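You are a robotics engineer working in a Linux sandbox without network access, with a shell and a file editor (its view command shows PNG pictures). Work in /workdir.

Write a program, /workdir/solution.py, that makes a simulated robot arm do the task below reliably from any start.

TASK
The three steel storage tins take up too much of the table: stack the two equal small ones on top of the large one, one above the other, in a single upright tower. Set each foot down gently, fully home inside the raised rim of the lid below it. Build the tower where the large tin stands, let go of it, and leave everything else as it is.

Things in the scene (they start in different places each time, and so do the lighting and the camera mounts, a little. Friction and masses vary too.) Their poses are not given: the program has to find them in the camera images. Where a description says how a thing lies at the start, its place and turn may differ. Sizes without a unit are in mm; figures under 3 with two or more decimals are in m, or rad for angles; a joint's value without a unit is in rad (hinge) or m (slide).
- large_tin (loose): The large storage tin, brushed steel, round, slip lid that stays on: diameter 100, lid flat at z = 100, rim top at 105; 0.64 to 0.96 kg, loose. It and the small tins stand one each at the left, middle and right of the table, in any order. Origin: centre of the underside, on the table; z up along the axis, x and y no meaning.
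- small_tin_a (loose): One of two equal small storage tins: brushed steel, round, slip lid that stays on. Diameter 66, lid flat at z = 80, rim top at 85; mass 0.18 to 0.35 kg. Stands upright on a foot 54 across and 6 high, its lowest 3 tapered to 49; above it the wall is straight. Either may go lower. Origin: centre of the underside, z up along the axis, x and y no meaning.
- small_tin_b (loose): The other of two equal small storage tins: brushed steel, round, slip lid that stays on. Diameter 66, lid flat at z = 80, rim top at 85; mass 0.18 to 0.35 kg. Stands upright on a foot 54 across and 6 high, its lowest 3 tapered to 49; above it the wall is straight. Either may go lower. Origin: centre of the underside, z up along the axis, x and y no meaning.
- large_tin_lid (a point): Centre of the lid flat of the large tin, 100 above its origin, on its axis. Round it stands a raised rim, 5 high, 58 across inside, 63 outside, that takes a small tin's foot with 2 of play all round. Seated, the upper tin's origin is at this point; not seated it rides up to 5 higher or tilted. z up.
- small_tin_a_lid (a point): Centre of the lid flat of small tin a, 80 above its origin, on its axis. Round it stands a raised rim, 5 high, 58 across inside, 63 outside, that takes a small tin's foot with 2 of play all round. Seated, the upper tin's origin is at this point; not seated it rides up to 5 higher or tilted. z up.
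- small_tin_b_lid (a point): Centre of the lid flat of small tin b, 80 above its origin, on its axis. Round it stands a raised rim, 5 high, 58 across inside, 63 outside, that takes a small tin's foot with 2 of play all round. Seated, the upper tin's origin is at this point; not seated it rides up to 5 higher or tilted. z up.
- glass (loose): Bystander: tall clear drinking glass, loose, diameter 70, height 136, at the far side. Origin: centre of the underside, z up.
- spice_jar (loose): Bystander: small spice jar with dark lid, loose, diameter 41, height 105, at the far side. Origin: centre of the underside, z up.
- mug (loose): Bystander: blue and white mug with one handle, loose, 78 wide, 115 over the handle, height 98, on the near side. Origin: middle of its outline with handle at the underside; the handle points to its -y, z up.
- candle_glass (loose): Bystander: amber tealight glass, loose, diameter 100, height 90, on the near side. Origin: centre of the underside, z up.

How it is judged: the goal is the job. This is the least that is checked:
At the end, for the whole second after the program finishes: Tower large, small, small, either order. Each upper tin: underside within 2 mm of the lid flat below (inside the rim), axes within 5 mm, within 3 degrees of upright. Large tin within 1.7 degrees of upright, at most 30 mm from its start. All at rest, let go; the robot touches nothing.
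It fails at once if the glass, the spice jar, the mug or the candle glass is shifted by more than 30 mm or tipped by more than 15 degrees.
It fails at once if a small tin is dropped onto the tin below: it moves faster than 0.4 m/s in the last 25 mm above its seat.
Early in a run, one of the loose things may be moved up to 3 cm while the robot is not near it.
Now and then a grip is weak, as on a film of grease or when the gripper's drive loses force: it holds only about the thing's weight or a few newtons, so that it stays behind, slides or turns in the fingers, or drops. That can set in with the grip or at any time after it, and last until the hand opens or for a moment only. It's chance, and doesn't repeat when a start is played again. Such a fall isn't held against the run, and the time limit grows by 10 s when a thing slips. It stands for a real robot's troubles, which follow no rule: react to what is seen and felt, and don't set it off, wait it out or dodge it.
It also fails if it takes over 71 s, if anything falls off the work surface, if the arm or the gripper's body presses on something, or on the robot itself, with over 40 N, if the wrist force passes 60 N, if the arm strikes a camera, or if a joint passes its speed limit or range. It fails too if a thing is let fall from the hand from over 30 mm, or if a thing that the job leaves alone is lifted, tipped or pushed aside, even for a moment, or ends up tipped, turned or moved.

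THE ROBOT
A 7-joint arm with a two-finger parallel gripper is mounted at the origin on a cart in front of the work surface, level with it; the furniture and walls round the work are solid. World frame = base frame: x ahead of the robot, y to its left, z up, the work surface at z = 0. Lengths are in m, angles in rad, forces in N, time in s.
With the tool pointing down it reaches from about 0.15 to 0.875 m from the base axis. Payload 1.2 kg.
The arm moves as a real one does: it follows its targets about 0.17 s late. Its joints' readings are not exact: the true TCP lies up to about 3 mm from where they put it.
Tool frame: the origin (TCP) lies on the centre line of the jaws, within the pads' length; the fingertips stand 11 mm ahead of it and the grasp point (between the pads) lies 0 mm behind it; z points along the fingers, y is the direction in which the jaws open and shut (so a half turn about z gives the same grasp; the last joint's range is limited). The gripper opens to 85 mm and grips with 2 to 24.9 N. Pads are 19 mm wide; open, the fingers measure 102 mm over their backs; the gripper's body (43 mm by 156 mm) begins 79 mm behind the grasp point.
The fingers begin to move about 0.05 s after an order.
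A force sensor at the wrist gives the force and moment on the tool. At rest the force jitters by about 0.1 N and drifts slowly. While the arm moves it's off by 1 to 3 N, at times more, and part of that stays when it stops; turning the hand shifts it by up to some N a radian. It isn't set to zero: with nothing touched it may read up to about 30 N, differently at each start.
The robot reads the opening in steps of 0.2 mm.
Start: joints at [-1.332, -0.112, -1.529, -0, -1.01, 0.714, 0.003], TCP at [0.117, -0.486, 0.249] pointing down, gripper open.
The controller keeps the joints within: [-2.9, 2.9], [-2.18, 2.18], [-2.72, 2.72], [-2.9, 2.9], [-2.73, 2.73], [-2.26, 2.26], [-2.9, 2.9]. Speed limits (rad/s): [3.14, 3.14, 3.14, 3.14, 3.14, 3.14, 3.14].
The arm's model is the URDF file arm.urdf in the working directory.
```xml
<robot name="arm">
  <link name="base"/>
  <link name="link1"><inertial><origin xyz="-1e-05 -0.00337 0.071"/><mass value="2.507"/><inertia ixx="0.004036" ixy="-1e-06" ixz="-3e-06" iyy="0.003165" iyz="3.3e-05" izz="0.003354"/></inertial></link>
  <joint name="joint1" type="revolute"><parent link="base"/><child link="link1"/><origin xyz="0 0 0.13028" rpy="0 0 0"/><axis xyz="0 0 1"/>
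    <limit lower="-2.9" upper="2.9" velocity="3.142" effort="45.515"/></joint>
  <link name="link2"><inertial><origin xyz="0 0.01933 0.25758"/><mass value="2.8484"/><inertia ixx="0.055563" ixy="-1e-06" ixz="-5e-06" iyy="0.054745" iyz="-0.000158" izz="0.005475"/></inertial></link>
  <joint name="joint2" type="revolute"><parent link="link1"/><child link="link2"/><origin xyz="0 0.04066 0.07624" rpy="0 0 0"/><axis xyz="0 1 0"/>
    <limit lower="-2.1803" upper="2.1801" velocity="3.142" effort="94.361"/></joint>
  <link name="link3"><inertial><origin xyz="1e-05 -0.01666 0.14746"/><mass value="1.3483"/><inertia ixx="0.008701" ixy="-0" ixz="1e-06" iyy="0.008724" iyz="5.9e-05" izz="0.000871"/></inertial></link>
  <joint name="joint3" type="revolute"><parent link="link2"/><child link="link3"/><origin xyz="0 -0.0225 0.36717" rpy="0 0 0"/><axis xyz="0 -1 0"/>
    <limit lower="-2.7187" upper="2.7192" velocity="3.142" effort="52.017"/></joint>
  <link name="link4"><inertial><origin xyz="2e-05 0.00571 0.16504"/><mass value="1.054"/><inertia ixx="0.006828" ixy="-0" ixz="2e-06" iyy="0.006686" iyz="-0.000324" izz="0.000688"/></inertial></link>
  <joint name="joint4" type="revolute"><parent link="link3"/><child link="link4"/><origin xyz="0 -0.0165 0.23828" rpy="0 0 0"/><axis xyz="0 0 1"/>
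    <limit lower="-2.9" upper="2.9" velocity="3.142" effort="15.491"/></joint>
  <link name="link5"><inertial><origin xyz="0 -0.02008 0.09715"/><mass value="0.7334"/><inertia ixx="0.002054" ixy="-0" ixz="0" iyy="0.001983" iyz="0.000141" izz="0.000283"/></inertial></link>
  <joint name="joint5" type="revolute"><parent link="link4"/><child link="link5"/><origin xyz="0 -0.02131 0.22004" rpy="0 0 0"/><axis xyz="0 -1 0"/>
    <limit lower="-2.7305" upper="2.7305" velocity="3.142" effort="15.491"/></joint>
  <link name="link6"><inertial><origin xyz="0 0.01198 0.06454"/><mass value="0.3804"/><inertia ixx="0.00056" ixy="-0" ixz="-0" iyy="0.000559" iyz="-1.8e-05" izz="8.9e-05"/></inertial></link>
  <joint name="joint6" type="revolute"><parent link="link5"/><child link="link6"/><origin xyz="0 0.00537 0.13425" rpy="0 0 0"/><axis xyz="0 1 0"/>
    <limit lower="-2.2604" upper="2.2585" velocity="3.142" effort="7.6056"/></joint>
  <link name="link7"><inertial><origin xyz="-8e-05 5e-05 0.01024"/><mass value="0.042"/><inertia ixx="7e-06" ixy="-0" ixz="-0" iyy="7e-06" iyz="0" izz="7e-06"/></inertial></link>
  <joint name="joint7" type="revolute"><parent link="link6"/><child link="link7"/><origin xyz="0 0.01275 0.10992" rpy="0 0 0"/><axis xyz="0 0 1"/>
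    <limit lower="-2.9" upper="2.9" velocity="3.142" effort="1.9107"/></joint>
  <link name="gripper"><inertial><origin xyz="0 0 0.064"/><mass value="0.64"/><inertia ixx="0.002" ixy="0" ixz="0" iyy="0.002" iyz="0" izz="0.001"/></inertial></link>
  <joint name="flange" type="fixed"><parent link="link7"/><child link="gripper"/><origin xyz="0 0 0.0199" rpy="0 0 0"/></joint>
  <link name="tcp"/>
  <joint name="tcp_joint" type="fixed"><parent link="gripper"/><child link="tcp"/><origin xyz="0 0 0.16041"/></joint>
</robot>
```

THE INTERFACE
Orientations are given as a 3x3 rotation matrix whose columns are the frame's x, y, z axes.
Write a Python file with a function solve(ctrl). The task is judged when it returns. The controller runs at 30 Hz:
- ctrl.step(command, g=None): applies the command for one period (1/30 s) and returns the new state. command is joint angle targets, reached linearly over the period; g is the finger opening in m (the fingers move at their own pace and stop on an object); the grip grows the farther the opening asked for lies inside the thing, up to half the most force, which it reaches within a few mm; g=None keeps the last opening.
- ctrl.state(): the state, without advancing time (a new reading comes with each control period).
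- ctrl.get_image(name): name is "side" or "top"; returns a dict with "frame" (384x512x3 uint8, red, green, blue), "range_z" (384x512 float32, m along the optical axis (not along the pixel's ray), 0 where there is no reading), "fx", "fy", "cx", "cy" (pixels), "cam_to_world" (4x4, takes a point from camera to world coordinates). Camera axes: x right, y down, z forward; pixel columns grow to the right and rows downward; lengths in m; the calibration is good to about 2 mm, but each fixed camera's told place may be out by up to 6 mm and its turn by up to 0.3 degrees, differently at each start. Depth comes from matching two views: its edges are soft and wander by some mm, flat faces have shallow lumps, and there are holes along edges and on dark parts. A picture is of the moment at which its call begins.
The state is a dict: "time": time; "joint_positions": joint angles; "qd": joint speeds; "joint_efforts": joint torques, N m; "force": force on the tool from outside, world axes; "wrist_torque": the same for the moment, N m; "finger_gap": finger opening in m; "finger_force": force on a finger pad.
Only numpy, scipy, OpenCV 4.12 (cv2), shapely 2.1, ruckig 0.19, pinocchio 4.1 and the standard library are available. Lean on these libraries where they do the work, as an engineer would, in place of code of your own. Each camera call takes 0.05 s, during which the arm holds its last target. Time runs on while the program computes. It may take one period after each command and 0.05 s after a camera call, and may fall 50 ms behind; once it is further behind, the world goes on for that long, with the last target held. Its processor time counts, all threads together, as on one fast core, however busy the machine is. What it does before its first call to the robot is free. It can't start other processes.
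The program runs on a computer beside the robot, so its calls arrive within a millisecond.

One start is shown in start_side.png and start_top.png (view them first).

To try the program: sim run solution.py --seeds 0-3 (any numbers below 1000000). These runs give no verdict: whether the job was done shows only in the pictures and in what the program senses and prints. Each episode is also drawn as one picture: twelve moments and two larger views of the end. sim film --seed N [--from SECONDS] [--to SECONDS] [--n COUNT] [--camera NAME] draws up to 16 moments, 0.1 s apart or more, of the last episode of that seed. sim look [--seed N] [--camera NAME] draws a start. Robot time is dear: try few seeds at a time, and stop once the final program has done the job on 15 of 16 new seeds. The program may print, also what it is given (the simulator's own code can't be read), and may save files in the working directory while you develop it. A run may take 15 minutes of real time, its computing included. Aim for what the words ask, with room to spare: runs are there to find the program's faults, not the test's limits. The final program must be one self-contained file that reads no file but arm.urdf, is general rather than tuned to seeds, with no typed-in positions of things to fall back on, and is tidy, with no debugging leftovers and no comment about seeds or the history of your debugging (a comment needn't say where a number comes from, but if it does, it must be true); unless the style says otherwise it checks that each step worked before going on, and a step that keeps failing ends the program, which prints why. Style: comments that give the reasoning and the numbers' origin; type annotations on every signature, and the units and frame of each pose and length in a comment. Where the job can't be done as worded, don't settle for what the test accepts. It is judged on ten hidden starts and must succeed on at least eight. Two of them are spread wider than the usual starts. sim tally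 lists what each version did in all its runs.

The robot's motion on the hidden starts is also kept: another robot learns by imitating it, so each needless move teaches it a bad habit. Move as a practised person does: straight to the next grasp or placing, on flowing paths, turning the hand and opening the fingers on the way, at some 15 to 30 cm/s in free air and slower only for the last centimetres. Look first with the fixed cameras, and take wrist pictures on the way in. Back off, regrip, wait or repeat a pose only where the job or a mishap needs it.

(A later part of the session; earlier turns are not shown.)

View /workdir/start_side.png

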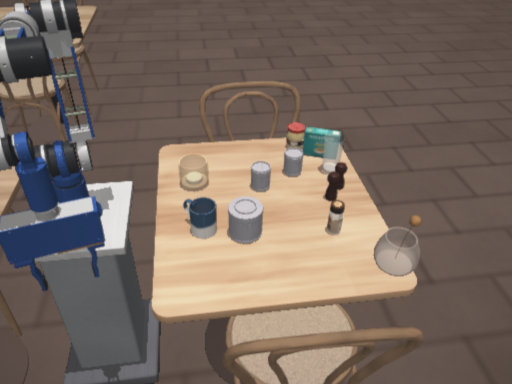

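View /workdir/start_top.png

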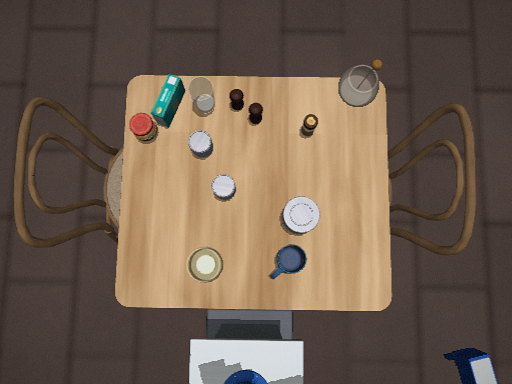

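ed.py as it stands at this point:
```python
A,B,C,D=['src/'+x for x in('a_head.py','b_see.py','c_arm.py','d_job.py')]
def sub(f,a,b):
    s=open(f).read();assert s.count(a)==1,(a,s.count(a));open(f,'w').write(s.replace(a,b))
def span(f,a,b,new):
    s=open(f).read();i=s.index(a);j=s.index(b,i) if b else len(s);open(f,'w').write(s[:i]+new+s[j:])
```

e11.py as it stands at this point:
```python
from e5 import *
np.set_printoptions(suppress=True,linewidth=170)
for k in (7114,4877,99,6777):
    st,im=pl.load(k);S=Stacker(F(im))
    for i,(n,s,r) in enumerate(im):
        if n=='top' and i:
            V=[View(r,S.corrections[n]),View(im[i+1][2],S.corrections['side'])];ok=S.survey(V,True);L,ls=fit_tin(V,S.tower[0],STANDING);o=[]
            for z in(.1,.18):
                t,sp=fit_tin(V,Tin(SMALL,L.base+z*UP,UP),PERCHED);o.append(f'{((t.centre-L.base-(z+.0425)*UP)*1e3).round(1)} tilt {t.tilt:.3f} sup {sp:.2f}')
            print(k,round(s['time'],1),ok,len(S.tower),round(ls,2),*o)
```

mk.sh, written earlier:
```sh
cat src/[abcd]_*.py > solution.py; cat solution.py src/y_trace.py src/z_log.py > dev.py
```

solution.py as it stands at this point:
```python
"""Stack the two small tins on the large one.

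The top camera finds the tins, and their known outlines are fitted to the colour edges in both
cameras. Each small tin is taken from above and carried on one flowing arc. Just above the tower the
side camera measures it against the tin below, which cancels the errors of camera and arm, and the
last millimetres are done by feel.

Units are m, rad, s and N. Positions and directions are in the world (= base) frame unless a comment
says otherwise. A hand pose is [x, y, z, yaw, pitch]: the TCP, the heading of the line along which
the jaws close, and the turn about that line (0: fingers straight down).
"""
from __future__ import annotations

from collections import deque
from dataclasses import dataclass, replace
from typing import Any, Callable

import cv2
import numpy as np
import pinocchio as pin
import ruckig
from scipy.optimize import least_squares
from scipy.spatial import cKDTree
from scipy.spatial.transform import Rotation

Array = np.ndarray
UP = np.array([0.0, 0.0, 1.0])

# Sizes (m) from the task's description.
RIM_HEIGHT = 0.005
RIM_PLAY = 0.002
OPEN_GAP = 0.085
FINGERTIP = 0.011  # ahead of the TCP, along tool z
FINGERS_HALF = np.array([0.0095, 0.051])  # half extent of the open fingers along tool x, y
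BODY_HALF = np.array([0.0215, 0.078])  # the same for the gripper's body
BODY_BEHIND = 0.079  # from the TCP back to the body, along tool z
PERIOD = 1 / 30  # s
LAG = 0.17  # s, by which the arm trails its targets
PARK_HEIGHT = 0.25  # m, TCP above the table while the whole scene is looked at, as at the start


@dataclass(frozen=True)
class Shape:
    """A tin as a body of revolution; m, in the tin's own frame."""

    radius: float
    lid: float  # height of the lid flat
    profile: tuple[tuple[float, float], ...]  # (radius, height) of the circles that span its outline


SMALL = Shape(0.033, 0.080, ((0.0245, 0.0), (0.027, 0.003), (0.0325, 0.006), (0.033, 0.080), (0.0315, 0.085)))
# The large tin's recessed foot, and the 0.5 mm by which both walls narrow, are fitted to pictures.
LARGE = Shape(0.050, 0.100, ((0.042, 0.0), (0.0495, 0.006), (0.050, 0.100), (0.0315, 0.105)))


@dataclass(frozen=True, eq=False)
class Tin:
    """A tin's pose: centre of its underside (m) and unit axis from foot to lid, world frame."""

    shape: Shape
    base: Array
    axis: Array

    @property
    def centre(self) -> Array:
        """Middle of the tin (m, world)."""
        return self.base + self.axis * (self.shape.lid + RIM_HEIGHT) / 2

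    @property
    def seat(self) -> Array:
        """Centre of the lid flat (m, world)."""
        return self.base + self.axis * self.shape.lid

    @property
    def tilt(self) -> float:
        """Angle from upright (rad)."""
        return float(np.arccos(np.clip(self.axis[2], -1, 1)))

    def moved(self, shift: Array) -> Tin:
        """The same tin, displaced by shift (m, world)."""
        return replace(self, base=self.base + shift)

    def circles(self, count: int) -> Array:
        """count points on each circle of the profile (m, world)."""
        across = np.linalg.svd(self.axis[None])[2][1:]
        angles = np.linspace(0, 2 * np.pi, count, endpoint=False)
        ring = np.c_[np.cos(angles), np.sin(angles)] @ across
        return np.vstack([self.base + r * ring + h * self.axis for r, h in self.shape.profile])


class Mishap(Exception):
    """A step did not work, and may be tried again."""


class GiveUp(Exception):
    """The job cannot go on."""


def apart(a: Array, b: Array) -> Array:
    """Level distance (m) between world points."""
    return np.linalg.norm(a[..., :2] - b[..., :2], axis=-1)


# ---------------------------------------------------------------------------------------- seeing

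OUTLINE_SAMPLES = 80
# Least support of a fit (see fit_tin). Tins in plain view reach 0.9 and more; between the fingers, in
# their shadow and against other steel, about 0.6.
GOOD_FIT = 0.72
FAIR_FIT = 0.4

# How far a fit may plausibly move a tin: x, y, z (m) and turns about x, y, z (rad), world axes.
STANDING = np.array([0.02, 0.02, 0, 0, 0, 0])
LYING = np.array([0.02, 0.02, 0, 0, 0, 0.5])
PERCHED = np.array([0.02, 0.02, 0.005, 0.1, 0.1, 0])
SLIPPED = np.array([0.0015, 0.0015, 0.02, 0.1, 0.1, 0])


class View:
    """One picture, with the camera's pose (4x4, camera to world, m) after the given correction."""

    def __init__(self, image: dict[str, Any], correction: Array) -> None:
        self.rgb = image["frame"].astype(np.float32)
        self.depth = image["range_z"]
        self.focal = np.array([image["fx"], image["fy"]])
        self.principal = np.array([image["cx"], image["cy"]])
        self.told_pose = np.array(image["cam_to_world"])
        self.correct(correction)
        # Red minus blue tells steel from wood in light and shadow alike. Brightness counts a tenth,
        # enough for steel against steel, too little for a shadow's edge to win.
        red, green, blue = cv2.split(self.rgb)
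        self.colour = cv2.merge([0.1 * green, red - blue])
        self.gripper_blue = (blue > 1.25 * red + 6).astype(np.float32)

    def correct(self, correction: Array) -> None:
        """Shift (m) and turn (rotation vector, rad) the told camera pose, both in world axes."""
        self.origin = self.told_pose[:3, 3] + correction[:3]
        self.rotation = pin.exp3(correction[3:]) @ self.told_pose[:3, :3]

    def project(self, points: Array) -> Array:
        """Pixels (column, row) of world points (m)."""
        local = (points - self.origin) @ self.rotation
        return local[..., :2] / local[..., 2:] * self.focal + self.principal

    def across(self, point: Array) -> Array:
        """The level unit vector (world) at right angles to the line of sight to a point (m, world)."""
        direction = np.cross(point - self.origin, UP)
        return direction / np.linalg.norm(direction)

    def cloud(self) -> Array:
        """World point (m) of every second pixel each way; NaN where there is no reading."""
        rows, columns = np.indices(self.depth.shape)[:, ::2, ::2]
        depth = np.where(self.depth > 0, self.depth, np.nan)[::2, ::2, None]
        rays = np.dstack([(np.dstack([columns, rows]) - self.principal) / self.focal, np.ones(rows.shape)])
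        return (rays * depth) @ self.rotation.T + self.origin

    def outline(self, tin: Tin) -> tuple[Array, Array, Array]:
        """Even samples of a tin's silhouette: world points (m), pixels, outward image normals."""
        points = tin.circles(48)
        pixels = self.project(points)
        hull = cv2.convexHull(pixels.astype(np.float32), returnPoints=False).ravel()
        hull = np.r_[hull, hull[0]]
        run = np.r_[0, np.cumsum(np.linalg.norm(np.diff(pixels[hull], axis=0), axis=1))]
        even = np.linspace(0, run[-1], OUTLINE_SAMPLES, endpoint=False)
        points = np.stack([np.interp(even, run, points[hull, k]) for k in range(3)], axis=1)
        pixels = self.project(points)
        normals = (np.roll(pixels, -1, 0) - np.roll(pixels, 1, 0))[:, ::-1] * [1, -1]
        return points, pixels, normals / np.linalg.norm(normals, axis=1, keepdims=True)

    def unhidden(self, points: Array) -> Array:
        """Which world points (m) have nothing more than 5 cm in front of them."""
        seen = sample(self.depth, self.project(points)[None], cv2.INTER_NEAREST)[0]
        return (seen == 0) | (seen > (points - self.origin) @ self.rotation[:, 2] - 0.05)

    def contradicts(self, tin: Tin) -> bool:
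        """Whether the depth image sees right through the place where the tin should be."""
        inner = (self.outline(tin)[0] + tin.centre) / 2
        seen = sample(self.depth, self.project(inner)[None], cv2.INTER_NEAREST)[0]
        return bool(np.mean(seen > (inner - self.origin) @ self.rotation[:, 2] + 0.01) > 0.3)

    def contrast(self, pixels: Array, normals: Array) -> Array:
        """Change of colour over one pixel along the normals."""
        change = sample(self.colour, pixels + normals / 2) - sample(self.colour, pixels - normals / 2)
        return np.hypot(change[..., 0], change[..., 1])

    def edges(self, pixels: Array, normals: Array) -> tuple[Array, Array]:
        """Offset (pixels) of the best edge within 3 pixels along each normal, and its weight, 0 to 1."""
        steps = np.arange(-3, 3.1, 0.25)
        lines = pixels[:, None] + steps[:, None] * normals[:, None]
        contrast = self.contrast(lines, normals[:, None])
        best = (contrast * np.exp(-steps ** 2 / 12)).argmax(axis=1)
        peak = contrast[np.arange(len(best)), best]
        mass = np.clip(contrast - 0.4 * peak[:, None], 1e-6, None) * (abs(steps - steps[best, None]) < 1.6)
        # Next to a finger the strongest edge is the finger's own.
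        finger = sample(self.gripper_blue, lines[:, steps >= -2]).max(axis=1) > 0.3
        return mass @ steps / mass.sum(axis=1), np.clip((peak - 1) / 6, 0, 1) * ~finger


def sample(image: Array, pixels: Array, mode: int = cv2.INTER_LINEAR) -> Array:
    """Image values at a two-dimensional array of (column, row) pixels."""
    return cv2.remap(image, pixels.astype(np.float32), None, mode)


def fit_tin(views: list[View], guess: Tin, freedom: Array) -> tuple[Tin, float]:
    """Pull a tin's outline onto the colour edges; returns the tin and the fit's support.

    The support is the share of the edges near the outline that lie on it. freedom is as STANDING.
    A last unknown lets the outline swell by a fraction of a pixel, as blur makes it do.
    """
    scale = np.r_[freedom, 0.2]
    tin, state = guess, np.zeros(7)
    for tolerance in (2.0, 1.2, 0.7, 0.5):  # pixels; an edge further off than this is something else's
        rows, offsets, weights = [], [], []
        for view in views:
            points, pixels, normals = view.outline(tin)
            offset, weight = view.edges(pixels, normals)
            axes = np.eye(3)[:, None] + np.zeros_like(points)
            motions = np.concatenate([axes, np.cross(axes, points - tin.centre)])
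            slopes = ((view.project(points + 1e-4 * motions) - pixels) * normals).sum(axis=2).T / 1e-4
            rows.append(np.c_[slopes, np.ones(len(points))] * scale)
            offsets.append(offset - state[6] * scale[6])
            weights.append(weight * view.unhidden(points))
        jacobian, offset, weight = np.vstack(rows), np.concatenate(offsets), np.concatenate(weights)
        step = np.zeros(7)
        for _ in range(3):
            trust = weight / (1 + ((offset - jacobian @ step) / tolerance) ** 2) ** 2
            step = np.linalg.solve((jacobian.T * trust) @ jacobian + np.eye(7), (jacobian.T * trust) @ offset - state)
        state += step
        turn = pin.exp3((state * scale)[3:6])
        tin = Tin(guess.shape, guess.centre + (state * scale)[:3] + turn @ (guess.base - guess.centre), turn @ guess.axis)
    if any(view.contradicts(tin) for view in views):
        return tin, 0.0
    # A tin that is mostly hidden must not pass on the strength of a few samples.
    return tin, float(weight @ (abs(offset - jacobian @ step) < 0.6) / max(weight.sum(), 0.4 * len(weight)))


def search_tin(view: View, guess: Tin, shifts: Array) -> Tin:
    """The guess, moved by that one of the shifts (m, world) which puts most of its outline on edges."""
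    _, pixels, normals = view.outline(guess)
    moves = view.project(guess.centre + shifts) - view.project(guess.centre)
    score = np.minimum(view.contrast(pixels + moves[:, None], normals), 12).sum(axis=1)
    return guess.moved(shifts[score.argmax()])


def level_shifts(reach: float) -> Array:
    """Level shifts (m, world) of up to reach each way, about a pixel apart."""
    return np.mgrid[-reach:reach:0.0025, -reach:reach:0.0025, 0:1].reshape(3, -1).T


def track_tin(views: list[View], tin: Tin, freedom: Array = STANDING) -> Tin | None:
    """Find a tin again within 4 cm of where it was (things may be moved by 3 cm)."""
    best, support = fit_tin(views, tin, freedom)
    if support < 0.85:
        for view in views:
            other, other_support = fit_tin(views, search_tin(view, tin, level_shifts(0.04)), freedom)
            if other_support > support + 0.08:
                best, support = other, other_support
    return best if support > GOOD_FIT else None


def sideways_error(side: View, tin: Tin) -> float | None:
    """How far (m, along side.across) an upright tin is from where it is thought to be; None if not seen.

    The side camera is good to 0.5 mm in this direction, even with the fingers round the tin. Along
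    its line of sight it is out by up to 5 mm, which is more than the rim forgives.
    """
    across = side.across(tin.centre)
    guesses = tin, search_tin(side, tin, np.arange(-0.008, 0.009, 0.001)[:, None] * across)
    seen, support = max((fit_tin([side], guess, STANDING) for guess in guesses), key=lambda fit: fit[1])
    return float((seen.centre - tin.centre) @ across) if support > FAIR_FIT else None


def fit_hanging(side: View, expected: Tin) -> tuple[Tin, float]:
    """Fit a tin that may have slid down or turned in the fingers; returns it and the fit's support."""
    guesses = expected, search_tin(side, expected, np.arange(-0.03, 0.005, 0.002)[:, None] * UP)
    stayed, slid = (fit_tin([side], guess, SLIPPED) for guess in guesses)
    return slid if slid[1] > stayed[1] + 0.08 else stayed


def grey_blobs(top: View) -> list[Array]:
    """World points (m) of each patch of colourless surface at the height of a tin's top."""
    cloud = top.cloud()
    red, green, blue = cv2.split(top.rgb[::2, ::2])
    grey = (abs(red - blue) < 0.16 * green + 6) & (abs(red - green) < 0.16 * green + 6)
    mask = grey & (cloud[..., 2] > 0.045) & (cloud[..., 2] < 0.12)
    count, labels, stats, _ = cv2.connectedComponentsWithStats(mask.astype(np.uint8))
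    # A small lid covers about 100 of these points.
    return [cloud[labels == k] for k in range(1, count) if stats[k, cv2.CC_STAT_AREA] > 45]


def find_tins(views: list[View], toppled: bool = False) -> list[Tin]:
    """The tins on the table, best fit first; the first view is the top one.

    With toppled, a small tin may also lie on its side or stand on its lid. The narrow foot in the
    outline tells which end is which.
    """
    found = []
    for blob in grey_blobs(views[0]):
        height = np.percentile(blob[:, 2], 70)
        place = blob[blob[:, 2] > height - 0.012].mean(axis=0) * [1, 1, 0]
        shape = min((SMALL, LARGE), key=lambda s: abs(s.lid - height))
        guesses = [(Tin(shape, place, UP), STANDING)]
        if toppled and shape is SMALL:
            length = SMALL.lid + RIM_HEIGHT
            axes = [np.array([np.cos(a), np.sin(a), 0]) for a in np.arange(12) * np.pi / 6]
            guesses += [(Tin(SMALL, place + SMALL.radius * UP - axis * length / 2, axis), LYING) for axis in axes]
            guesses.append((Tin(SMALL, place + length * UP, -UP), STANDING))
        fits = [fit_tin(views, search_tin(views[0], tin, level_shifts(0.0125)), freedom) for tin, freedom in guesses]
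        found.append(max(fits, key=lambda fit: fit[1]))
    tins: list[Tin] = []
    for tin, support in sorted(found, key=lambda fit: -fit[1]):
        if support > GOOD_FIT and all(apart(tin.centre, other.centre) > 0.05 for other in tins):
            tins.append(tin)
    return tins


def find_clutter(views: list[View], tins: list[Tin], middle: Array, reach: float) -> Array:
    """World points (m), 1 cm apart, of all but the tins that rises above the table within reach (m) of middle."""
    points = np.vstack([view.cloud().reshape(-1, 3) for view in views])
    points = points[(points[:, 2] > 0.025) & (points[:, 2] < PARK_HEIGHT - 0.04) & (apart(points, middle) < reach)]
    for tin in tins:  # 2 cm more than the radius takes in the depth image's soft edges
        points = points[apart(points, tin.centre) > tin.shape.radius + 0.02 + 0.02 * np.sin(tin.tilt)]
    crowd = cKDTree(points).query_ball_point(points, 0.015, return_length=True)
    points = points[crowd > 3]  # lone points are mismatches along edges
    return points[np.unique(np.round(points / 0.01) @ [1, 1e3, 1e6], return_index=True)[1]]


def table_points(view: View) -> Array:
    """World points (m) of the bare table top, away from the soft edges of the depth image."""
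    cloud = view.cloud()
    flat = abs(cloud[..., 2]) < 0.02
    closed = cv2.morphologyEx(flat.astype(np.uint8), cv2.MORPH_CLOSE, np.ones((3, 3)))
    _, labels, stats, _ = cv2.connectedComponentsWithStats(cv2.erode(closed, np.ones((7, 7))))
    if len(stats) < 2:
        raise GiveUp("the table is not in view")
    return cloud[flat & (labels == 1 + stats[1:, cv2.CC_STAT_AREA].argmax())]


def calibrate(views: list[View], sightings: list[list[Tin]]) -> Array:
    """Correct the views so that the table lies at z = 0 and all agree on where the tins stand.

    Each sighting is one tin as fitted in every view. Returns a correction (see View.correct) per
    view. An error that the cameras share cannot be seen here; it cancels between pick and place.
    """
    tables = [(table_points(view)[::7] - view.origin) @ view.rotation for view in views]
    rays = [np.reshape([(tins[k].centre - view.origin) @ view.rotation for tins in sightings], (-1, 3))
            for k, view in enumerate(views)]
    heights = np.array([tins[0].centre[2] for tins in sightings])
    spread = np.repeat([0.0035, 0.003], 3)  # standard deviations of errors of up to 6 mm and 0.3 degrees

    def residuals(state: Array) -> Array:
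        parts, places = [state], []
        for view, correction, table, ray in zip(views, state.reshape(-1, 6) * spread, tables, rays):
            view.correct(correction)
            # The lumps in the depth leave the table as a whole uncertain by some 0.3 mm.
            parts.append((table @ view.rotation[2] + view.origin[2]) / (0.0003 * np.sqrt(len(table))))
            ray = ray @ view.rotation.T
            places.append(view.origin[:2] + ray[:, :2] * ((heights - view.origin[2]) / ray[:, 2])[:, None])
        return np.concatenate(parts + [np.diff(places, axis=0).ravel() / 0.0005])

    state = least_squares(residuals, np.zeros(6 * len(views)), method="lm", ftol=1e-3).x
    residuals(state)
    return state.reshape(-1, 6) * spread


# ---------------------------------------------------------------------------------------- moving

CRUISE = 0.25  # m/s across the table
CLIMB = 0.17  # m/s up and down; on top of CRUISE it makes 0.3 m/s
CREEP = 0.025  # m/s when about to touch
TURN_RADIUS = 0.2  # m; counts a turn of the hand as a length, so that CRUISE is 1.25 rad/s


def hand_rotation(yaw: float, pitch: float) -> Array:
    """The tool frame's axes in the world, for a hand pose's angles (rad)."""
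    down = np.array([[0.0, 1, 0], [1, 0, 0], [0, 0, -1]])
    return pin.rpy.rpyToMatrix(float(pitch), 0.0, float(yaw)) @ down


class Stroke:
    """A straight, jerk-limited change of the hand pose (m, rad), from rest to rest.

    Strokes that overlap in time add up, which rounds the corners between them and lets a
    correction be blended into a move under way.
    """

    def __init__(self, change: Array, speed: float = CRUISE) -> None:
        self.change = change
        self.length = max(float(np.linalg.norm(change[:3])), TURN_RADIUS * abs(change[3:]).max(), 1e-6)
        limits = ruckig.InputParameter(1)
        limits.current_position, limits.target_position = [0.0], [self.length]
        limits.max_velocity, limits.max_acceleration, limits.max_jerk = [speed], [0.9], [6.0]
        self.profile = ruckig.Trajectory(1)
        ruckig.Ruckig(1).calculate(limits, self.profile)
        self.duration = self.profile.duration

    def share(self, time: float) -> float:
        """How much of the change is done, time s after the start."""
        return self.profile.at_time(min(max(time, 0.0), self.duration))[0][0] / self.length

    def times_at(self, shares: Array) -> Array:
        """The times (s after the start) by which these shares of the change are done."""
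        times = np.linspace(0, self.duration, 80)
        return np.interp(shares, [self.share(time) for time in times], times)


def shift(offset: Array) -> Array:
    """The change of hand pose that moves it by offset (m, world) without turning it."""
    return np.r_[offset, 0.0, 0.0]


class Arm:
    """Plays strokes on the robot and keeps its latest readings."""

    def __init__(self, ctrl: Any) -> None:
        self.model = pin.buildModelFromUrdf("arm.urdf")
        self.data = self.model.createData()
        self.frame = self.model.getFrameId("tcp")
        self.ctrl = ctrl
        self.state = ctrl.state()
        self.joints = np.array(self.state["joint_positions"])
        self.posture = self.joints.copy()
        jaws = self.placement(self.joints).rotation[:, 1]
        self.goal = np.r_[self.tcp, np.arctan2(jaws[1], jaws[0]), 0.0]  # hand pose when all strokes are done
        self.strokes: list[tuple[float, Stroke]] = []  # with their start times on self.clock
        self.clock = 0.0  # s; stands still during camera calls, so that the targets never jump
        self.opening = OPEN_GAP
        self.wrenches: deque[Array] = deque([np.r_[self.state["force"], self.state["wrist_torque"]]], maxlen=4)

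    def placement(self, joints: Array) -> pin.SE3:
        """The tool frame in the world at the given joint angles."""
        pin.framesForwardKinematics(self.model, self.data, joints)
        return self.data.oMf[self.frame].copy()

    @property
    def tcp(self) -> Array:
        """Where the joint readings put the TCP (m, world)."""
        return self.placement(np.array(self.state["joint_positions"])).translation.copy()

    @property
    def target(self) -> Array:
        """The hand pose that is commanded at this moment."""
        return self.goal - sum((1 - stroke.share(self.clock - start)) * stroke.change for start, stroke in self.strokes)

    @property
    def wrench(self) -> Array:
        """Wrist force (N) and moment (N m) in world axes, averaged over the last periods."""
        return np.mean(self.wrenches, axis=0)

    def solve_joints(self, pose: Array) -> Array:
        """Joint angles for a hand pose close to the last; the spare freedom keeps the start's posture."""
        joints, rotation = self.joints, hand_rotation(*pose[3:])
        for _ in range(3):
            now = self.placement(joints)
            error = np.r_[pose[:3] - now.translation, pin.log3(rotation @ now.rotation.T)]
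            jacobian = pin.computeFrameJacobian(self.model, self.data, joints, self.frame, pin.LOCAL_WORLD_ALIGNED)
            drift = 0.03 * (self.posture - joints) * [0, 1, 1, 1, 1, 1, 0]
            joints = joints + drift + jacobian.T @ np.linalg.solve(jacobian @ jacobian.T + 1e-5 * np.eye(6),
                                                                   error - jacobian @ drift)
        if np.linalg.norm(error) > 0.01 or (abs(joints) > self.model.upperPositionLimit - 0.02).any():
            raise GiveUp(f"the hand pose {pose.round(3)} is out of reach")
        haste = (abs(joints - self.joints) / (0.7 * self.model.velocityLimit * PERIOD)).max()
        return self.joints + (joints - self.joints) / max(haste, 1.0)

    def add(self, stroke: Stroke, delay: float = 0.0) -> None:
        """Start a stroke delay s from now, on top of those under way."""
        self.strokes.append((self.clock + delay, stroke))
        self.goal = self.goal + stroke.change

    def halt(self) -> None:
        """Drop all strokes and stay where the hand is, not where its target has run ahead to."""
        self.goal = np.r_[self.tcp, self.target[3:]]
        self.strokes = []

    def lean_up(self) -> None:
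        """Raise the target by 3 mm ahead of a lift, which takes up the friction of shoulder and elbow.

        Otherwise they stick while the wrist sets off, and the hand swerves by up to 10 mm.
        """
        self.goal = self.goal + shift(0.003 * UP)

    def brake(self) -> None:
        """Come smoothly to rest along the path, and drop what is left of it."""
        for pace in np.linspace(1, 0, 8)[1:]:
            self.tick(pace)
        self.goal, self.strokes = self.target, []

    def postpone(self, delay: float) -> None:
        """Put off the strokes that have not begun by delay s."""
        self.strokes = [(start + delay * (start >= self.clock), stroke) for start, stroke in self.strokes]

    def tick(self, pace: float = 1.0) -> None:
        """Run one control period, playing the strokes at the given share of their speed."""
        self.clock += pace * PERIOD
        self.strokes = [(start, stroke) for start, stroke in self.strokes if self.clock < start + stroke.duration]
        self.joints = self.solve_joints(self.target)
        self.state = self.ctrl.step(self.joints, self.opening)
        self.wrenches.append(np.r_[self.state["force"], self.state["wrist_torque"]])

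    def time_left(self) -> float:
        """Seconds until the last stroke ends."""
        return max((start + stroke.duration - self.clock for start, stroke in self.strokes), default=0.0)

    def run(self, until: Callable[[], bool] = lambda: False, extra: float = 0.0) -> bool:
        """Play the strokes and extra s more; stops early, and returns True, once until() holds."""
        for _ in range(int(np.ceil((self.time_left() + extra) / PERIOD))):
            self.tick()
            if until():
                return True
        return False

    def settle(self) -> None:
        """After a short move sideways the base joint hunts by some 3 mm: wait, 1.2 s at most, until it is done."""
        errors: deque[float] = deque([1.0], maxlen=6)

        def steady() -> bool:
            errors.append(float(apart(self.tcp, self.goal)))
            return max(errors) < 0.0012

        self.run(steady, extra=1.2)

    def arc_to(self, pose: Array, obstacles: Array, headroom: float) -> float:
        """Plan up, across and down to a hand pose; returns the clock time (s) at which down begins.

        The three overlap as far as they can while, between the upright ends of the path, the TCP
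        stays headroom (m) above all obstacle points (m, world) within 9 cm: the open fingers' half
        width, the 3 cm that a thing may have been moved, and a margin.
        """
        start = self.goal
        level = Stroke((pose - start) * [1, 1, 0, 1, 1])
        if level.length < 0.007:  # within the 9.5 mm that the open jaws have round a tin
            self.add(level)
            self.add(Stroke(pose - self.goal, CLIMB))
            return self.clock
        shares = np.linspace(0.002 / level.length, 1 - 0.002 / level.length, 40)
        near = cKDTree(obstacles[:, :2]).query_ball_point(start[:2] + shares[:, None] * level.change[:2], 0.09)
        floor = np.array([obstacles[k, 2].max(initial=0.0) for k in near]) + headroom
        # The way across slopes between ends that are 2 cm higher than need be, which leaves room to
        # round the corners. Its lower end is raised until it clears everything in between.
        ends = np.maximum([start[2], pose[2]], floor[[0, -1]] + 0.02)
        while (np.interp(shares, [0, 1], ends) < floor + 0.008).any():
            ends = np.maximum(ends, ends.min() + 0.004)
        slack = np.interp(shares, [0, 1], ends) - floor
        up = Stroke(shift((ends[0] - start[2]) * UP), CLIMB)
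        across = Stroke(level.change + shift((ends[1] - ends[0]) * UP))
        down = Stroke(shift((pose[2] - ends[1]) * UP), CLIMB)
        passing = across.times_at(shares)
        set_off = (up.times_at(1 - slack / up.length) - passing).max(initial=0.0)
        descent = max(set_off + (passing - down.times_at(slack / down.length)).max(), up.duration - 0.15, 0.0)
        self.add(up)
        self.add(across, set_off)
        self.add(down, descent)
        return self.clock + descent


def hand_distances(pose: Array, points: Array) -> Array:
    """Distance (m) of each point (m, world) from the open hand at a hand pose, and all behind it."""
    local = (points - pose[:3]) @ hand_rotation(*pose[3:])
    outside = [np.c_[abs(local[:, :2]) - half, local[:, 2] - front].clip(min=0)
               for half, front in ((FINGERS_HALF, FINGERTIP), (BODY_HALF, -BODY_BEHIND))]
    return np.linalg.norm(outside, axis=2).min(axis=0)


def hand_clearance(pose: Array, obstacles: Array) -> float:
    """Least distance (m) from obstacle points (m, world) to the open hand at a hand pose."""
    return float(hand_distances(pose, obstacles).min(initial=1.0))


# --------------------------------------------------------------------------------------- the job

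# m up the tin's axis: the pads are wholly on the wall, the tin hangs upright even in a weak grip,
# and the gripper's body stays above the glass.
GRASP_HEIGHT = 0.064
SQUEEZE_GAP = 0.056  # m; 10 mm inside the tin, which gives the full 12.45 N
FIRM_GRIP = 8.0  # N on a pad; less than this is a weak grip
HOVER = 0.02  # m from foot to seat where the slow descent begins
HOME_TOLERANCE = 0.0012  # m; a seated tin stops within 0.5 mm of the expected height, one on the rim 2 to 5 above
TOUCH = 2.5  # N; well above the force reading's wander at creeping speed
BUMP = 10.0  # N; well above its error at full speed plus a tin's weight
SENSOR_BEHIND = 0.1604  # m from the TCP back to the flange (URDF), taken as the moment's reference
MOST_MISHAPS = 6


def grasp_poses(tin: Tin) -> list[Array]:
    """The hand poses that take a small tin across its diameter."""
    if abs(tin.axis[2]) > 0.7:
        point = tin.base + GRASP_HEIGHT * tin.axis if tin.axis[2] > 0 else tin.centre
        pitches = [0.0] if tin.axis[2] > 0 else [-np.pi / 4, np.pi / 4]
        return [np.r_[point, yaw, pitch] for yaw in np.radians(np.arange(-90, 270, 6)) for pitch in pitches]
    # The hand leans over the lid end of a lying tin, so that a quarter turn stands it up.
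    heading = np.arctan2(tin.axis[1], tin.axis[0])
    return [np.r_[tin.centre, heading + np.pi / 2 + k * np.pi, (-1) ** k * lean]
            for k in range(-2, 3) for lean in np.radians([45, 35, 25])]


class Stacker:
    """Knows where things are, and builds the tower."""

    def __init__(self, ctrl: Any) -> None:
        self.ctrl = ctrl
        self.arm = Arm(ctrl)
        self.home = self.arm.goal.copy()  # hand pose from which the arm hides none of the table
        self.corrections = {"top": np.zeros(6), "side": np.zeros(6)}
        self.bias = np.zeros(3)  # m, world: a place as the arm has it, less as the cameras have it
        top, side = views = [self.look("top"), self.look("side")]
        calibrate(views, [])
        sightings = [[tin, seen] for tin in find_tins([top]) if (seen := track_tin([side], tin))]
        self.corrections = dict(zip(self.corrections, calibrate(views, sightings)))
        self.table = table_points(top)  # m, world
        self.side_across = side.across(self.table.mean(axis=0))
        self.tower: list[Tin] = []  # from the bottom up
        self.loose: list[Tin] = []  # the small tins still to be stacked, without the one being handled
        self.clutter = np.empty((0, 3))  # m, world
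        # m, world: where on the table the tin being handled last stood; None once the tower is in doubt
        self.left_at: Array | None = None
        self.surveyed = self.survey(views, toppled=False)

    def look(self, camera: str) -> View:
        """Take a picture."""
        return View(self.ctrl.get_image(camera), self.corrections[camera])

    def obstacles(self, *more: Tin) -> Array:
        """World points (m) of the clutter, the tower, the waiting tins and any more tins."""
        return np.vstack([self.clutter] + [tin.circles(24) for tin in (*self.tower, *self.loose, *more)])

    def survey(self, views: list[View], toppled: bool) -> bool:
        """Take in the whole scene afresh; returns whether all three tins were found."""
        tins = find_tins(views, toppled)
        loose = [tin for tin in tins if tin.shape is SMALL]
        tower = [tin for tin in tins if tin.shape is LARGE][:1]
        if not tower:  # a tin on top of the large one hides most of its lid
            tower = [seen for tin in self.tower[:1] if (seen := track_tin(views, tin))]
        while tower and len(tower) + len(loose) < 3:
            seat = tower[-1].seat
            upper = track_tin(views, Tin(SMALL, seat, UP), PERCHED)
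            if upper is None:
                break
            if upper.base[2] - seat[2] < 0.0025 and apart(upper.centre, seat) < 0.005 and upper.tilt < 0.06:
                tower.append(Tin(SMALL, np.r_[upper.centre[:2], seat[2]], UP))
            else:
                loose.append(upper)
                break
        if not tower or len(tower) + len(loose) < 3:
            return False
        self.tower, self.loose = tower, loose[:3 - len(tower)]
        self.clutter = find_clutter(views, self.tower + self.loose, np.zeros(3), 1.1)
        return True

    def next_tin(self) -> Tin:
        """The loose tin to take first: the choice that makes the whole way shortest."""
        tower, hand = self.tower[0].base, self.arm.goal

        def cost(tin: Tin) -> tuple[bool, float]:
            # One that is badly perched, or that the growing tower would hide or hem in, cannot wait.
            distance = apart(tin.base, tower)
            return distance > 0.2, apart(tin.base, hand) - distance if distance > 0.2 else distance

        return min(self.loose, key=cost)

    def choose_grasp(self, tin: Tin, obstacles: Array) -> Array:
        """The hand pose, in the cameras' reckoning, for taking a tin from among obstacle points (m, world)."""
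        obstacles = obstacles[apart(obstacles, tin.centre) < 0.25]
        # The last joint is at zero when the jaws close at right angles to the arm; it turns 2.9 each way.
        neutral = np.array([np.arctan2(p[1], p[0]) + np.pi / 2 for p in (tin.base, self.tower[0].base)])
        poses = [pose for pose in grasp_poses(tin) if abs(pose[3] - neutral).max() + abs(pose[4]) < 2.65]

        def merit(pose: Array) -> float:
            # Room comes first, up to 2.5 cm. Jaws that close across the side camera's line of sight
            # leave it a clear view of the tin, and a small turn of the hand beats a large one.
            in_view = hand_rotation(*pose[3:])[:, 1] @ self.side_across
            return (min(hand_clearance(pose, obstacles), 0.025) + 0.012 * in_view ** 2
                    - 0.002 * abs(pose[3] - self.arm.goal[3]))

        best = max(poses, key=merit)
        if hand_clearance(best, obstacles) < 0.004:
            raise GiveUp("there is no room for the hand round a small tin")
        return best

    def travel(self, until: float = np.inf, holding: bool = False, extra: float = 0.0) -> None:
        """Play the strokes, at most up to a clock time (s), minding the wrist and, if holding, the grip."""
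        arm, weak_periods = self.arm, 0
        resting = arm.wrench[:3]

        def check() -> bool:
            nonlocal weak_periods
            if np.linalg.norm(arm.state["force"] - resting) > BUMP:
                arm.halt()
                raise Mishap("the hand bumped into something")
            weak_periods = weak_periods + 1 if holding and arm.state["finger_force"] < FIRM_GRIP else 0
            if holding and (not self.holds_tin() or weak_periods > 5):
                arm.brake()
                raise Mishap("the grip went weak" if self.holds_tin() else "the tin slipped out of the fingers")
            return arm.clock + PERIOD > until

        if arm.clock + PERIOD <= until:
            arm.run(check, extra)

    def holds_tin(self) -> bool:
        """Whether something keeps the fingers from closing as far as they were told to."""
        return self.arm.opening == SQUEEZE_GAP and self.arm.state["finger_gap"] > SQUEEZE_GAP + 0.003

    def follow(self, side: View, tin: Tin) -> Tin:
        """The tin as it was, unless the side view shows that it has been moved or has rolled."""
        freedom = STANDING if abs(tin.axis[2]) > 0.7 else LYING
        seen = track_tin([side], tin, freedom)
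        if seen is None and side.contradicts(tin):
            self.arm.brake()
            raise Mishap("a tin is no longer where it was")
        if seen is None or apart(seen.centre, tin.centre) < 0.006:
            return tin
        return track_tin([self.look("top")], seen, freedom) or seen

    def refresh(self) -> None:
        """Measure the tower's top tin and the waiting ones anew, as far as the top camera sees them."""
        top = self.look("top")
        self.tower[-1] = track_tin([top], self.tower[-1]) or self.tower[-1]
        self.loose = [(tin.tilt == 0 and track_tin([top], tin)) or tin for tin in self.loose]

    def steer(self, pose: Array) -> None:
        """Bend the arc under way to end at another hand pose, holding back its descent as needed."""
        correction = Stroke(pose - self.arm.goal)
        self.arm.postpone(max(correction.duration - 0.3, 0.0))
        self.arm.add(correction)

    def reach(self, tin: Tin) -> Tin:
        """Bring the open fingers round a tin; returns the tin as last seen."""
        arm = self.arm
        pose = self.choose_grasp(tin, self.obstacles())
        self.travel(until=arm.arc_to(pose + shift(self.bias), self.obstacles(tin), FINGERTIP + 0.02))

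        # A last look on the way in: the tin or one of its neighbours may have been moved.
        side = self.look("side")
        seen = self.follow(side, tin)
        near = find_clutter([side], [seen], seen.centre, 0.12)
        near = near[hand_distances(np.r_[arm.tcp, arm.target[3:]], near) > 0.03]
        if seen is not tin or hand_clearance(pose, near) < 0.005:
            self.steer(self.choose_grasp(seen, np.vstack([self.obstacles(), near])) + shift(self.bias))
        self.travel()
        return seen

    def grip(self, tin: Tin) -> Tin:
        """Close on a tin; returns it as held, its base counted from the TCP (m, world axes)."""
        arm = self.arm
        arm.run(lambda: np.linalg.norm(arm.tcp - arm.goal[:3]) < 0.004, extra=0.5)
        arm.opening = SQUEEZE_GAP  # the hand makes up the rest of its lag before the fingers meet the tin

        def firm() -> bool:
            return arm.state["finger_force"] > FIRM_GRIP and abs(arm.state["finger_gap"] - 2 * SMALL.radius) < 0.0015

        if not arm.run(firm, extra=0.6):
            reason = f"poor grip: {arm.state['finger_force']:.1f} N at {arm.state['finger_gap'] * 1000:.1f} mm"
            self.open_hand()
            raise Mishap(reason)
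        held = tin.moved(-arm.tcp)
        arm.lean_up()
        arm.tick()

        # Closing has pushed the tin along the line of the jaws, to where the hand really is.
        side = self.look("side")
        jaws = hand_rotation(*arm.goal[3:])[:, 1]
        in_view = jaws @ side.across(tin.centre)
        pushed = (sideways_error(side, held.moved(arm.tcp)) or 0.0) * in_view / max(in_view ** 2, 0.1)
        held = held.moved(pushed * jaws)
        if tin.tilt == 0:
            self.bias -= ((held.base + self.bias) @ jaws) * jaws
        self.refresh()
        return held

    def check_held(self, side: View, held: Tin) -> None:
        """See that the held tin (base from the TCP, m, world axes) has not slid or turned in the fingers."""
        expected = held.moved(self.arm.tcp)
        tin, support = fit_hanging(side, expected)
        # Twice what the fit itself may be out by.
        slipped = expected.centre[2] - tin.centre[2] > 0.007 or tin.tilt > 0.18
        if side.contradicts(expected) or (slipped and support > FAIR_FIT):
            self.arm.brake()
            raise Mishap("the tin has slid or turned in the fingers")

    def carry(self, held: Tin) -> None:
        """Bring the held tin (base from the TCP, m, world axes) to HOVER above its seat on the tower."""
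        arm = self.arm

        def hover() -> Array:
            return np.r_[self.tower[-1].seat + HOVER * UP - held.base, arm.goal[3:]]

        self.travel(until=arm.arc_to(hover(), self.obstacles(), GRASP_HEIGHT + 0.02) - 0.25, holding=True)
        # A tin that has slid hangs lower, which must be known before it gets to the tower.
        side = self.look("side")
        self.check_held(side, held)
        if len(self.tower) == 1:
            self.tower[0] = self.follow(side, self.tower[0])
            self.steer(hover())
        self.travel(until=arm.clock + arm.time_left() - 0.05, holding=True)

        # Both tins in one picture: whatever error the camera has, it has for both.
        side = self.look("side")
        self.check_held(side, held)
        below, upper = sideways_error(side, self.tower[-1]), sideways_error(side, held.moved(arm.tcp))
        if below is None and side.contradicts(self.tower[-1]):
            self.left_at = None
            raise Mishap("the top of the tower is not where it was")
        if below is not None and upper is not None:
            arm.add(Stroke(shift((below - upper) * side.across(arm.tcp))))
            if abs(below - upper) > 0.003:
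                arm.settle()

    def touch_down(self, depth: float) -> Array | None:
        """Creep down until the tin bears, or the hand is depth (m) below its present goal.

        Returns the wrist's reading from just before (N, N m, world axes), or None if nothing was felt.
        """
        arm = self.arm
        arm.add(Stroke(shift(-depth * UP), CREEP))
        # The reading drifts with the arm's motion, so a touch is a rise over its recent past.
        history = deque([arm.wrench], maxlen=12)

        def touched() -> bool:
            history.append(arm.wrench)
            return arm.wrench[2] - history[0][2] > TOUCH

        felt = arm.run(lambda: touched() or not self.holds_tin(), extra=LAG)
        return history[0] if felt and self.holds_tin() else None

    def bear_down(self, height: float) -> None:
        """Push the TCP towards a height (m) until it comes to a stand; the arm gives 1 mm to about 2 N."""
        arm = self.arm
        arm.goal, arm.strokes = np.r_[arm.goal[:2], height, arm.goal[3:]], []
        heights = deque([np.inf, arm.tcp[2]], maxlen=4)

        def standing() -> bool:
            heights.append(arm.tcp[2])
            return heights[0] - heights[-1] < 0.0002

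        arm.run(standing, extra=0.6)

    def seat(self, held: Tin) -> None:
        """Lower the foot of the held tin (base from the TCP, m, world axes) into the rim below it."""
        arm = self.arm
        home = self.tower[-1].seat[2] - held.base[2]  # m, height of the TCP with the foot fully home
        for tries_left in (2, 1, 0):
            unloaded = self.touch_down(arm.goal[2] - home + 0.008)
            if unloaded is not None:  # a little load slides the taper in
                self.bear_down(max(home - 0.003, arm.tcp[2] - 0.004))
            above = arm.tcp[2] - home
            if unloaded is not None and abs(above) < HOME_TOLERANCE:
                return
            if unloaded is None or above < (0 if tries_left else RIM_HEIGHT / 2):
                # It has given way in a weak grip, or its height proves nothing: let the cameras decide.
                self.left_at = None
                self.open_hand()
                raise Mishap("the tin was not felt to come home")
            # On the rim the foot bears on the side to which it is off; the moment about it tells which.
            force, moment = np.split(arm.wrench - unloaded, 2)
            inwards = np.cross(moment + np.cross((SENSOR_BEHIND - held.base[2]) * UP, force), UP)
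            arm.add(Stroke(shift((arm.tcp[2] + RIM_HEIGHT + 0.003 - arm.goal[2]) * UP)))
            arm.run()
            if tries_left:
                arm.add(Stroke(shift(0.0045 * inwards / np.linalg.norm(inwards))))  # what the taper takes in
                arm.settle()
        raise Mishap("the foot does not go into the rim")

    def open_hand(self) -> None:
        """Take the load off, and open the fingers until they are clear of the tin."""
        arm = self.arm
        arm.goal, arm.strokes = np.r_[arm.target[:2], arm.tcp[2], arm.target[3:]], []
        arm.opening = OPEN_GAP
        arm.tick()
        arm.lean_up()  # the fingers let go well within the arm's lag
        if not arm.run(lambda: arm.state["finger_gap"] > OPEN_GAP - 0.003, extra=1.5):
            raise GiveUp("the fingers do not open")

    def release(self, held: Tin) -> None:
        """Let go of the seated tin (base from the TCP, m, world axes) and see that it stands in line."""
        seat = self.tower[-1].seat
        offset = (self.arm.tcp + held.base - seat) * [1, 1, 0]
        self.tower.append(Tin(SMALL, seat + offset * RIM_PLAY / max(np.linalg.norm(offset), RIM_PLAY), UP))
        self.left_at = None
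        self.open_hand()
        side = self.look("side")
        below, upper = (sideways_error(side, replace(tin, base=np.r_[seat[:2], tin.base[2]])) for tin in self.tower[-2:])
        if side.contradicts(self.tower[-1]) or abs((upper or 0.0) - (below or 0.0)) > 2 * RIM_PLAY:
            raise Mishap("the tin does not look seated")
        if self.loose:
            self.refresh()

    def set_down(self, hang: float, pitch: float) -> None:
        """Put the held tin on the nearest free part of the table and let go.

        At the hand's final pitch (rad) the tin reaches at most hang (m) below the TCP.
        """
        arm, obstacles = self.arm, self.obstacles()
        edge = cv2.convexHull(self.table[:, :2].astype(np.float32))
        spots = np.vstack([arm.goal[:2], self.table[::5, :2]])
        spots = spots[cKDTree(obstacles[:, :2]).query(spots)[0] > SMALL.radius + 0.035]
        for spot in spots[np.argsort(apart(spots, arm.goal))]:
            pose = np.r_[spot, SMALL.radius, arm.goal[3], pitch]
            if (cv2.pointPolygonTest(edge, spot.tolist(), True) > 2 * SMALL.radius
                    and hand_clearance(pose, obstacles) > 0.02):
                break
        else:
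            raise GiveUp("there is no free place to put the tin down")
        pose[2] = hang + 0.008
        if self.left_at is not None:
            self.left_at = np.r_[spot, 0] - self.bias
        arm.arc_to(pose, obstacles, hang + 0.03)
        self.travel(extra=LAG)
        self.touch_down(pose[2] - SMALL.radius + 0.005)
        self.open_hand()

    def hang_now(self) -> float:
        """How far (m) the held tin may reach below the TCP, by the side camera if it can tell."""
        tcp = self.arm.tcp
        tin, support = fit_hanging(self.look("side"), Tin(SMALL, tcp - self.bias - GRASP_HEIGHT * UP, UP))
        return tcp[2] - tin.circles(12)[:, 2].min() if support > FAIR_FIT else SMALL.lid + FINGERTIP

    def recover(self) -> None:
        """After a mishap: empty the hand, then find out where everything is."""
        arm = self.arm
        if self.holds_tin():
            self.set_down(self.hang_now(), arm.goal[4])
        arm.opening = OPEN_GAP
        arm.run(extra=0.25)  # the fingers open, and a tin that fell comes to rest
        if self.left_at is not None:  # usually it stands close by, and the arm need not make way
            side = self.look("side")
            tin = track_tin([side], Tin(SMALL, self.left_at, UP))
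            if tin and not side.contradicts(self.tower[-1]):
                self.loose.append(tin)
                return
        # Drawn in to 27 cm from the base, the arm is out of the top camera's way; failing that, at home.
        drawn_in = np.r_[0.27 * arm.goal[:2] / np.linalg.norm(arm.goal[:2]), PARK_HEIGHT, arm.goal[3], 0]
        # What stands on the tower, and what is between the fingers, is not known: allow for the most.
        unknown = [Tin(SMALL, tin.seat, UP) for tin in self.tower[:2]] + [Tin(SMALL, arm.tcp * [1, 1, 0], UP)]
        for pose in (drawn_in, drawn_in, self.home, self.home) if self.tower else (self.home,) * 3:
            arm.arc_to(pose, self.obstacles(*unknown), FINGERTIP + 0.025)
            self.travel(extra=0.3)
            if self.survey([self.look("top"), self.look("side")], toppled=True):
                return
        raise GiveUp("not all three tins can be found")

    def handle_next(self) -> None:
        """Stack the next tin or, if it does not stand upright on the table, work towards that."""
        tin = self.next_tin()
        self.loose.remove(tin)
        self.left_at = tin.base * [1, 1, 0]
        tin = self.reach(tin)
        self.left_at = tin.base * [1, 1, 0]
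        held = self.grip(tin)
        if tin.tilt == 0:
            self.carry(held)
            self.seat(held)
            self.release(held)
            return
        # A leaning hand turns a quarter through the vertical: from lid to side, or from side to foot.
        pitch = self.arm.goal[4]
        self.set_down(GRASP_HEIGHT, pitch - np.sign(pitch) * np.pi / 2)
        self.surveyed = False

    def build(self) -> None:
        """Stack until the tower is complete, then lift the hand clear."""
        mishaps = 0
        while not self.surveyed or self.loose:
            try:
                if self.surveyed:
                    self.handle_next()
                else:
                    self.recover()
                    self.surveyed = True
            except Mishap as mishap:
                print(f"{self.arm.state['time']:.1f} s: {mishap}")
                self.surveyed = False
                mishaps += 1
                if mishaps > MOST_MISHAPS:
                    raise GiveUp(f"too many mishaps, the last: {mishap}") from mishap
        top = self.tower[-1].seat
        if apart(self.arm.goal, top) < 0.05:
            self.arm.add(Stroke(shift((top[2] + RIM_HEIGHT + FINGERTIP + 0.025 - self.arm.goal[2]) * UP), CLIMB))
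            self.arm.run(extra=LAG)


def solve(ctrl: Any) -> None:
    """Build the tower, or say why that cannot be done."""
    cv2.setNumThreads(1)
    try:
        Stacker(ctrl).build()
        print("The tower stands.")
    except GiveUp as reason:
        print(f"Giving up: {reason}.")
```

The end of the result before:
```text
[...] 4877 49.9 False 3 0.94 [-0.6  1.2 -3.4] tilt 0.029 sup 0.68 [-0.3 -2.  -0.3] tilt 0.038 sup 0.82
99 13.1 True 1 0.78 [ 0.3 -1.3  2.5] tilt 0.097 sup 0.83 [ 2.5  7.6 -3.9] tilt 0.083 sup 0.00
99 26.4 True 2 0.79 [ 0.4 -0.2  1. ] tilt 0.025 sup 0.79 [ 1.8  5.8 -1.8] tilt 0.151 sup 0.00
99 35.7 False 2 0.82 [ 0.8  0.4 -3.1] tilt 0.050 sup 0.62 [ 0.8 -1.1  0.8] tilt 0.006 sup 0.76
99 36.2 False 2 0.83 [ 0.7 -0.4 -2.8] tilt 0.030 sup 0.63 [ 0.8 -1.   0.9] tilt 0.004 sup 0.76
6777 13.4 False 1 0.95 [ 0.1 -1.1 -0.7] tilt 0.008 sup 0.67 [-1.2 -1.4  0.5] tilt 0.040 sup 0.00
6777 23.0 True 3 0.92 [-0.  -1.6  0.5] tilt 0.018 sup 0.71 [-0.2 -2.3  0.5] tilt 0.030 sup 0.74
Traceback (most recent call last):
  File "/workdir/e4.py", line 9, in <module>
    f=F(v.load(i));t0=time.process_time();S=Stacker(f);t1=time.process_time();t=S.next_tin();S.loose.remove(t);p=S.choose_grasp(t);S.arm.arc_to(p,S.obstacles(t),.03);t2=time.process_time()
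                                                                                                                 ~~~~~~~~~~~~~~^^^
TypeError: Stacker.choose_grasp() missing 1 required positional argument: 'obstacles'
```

```bash
cd /workdir; python3 - <<'E'
from ed import *
sub(B,'''freedom: Array = STANDING) -> Tin | None:
    """Find a tin again within 4 cm of where it was (things may be moved by 3 cm)."""''','''freedom: Array = STANDING, least: float = GOOD_FIT) -> Tin | None:
    """Find a tin again, with the least support or more, within 4 cm (things may be moved by 3 cm)."""''')
sub(B,"return best if support > GOOD_FIT else None","return best if support > least else None")
span(D,"        while tower and len(tower)","        if not tower or len",'''        while tower and len(tower) + len(loose) < 3:
            seat = tower[-1].seat
            upper = track_tin(views, Tin(SMALL, seat, UP), PERCHED, FAIR_FIT)
            if upper is None:
                break
            # With one side on the rim a tin rides 2.5 mm high and leans by 0.1 rad. Only the
            # uppermost can be measured that well, but its height vouches for the one below.
            seated = upper.base[2] - seat[2] < 0.002 and upper.tilt < 0.06 and apart(upper.centre, seat) < 0.007
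            if seated or len(tower) + len(loose) < 2:
                tower.append(seated_near(upper.centre, tower[-1]))
            else:
                loose.append(upper)
''')
sub(D,"class Stacker:",'''def seated_near(place: Array, below: Tin) -> Tin:
    """A small tin seated on another, as close to a place (m, world) as the rim lets it be."""
    offset = (place - below.seat) * [1, 1, 0]
    return Tin(SMALL, below.seat + offset * RIM_PLAY / max(np.linalg.norm(offset), RIM_PLAY), UP)


class Stacker:''')
span(D,"        offset = (self.arm.tcp + held.base - seat)","        self.left_at = None\n        self.open_hand()\n        side","        self.tower.append(seated_near(self.arm.tcp + held.base, self.tower[-1]))\n")
E
sh mk.sh; python3 e11.py | cut -c1-22 | xargs; sim run dev.py --seeds 0-3 | grep -v drawn
```

```text
7114 10.9 True 2 0.93 7114 56.8 True 3 0.97 4877 11.4 True 2 0.92 4877 23.9 True 3 0.93 4877 40.4 True 3 0.94 4877 49.9 True 3 0.94 99 13.1 True 1 0.78 [ 99 26.4 True 2 0.79 [ 99 35.7 True 3 0.82 [ 99 36.2 True 3 0.83 [ 6777 13.4 True 2 0.95 6777 23.0 True 3 0.92
seed 0: ran (20.24 s, 0.06 s of it while the program computed)
  peaks (forces smoothed over 0.04 s; joint_speed as a share of its limit): {'wrist_N': 7.38, 'joint_speed': 0.22}
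  printed:
      SURVEY True 1 [ 657.7 -251.6    0. ] [572.3 270.6   0. ] [605.3 -62.5   0. ]
       se grip 0.1;   refresh [0.  0.1] [ 9.6 13. ]
       hang dz 0.0 tilt 0.08 sup 0.97;   hang dz -1.6 tilt 0.06 sup 0.81;   se carry -0.1;   se carry 2.2;
      TOUCH t 7.0 dz 0.0 -> -0.0 dxy [ 1.  -0.2] F [0.1 0.3 8.2] yaw -0.10 bias [-0.5  0.1]
       se <genexpr> -0.2;   se <genexpr> -0.8;   refresh unseen [0. 0.]
       se grip 0.5;   refresh unseen
    11.9 s: the tin slipped out of the fingers
       se grip 0.4;   refresh unseen
       hang dz -0.5 tilt 0.01 sup 0.96;   hang dz 0.3 tilt 0.06 sup 0.77;   se carry 0.2;   se carry -1.1;
      TOUCH t 17.8 dz 0.1 -> -0.0 dxy [0.5 0.3] F [-1.4  0.7  8.8] yaw -0.10 bias [-2.1  0.2]
       se <genexpr> 0.0;   se <genexpr> 0.6;The tower stands.
    log 7114 t 18.94
seed 1: ran (18.19 s, 0.07 s of it while the program computed)
  peaks (forces smoothed over 0.04 s; joint_speed as a share of its limit): {'wrist_N': 8.0, 'joint_speed': 0.26}
  printed:
      SURVEY True 1 [559.8 299.7   0. ] [ 567.5 -267.1    0. ] [503.  127.8   0. ]
       se grip -2.8;   refresh [-0.1 -0. ] [ -8.7 -18.6]
       hang dz 0.1 tilt 0.02 sup 0.79;   hang dz 1.5 tilt 0.01 sup 0.92;   se carry 0.0;   se carry 0.2;
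      TOUCH t 7.3 dz -0.0 -> -0.1 dxy [ 0.2 -0.1] F [-0.8 -0.2  5.9] yaw -0.10 bias [ 3.7 -0.4]
       se <genexpr> -0.0;   se <genexpr> 0.7;   refresh unseen [ 0. -0.]
       se grip -0.1;   refresh [-0.3 -0.5]
       hang dz 0.1 tilt 0.03 sup 0.94;   hang dz -0.9 tilt 0.01 sup 0.89;   se carry 1.0;   se carry 1.7;
      TOUCH t 15.8 dz 0.1 -> 0.0 dxy [ 0.3 -0.3] F [-1.2 -0.5 10.1] yaw -0.10 bias [ 4.2 -0.4]
       se <genexpr> 0.8;   se <genexpr> 1.6;The tower stands.
    log 4877 t 16.89
seed 2: ran (15.65 s, 0.08 s of it while the program computed)
  peaks (forces smoothed over 0.04 s; joint_speed as a share of its limit): {'wrist_N': 9.04, 'joint_speed': 0.23}
  printed:
      SURVEY True 1 [610.2 -17.2   0. ] [578.5 266.    0. ] [ 510.7 -110.1    0. ]
      MOVED 0.08 [ 9.6 27.2  0. ]
       se grip 0.6;   refresh [0.1 0.1] [0.1 0. ]
       hang dz 1.3 tilt 0.07 sup 0.92;   hang dz 0.4 tilt 0.01 sup 0.95;   se carry 0.0;   se carry 0.0;
      TOUCH t 6.9 dz 0.0 -> -0.0 dxy [ 0.2 -0.2] F [ 0.2 -0.2  6.2] yaw -0.21 bias [-1.   0.2]
       se <genexpr> -0.0;   se <genexpr> 0.9;   refresh unseen [-0. -0.]
       se grip 0.7;   refresh unseen
       hang dz 0.4 tilt 0.02 sup 0.82;   hang dz 2.0 tilt 0.03 sup 0.83;   se carry 0.3;   se carry -0.1;
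      TOUCH t 13.2 dz 0.1 -> 0.1 dxy [0.4 0.5] F [-1.3  0.2  9.5] yaw -0.21 bias [-1.4  0.3]
       se <genexpr> 0.3;   se <genexpr> 0.6;The tower stands.
    log 7596 t 14.35
seed 3: ran (16.24 s, 0.06 s of it while the program computed)
  peaks (forces smoothed over 0.04 s; joint_speed as a share of its limit): {'wrist_N': 5.49, 'joint_speed': 0.22}
  printed:
      SURVEY True 1 [557.4 303.6   0. ] [547.3  50.    0. ] [ 543.4 -192.3    0. ]
       se grip -0.9;   refresh [-0.   0.1] [-0.1 -0. ]
       hang dz -0.5 tilt 0.02 sup 0.91;   hang dz 0.4 tilt 0.02 sup 0.94;   se carry 0.1;   se carry 0.7;
      TOUCH t 7.4 dz 1.7 -> 1.0 dxy [0.9 2.1] F [-1.1  2.   7.5] yaw -0.10 bias [ 1.6 -0.2]
       se <genexpr> 0.1;   se <genexpr> 2.1;   refresh unseen [0. 0.]
       se grip 0.2;   refresh unseen
       hang dz 1.3 tilt 0.02 sup 0.56;   hang dz 0.5 tilt 0.02 sup 0.99;   se carry 1.8;   se carry 1.7;
      TOUCH t 13.8 dz 0.0 -> -1.1 dxy [0.5 0.3] F [-0.8 -0.3  7.4] yaw -0.10 bias [ 1.5 -0.2]
       se <genexpr> 1.8;   se <genexpr> 1.7;The tower stands.
    log 99 t 14.94
4 run
```

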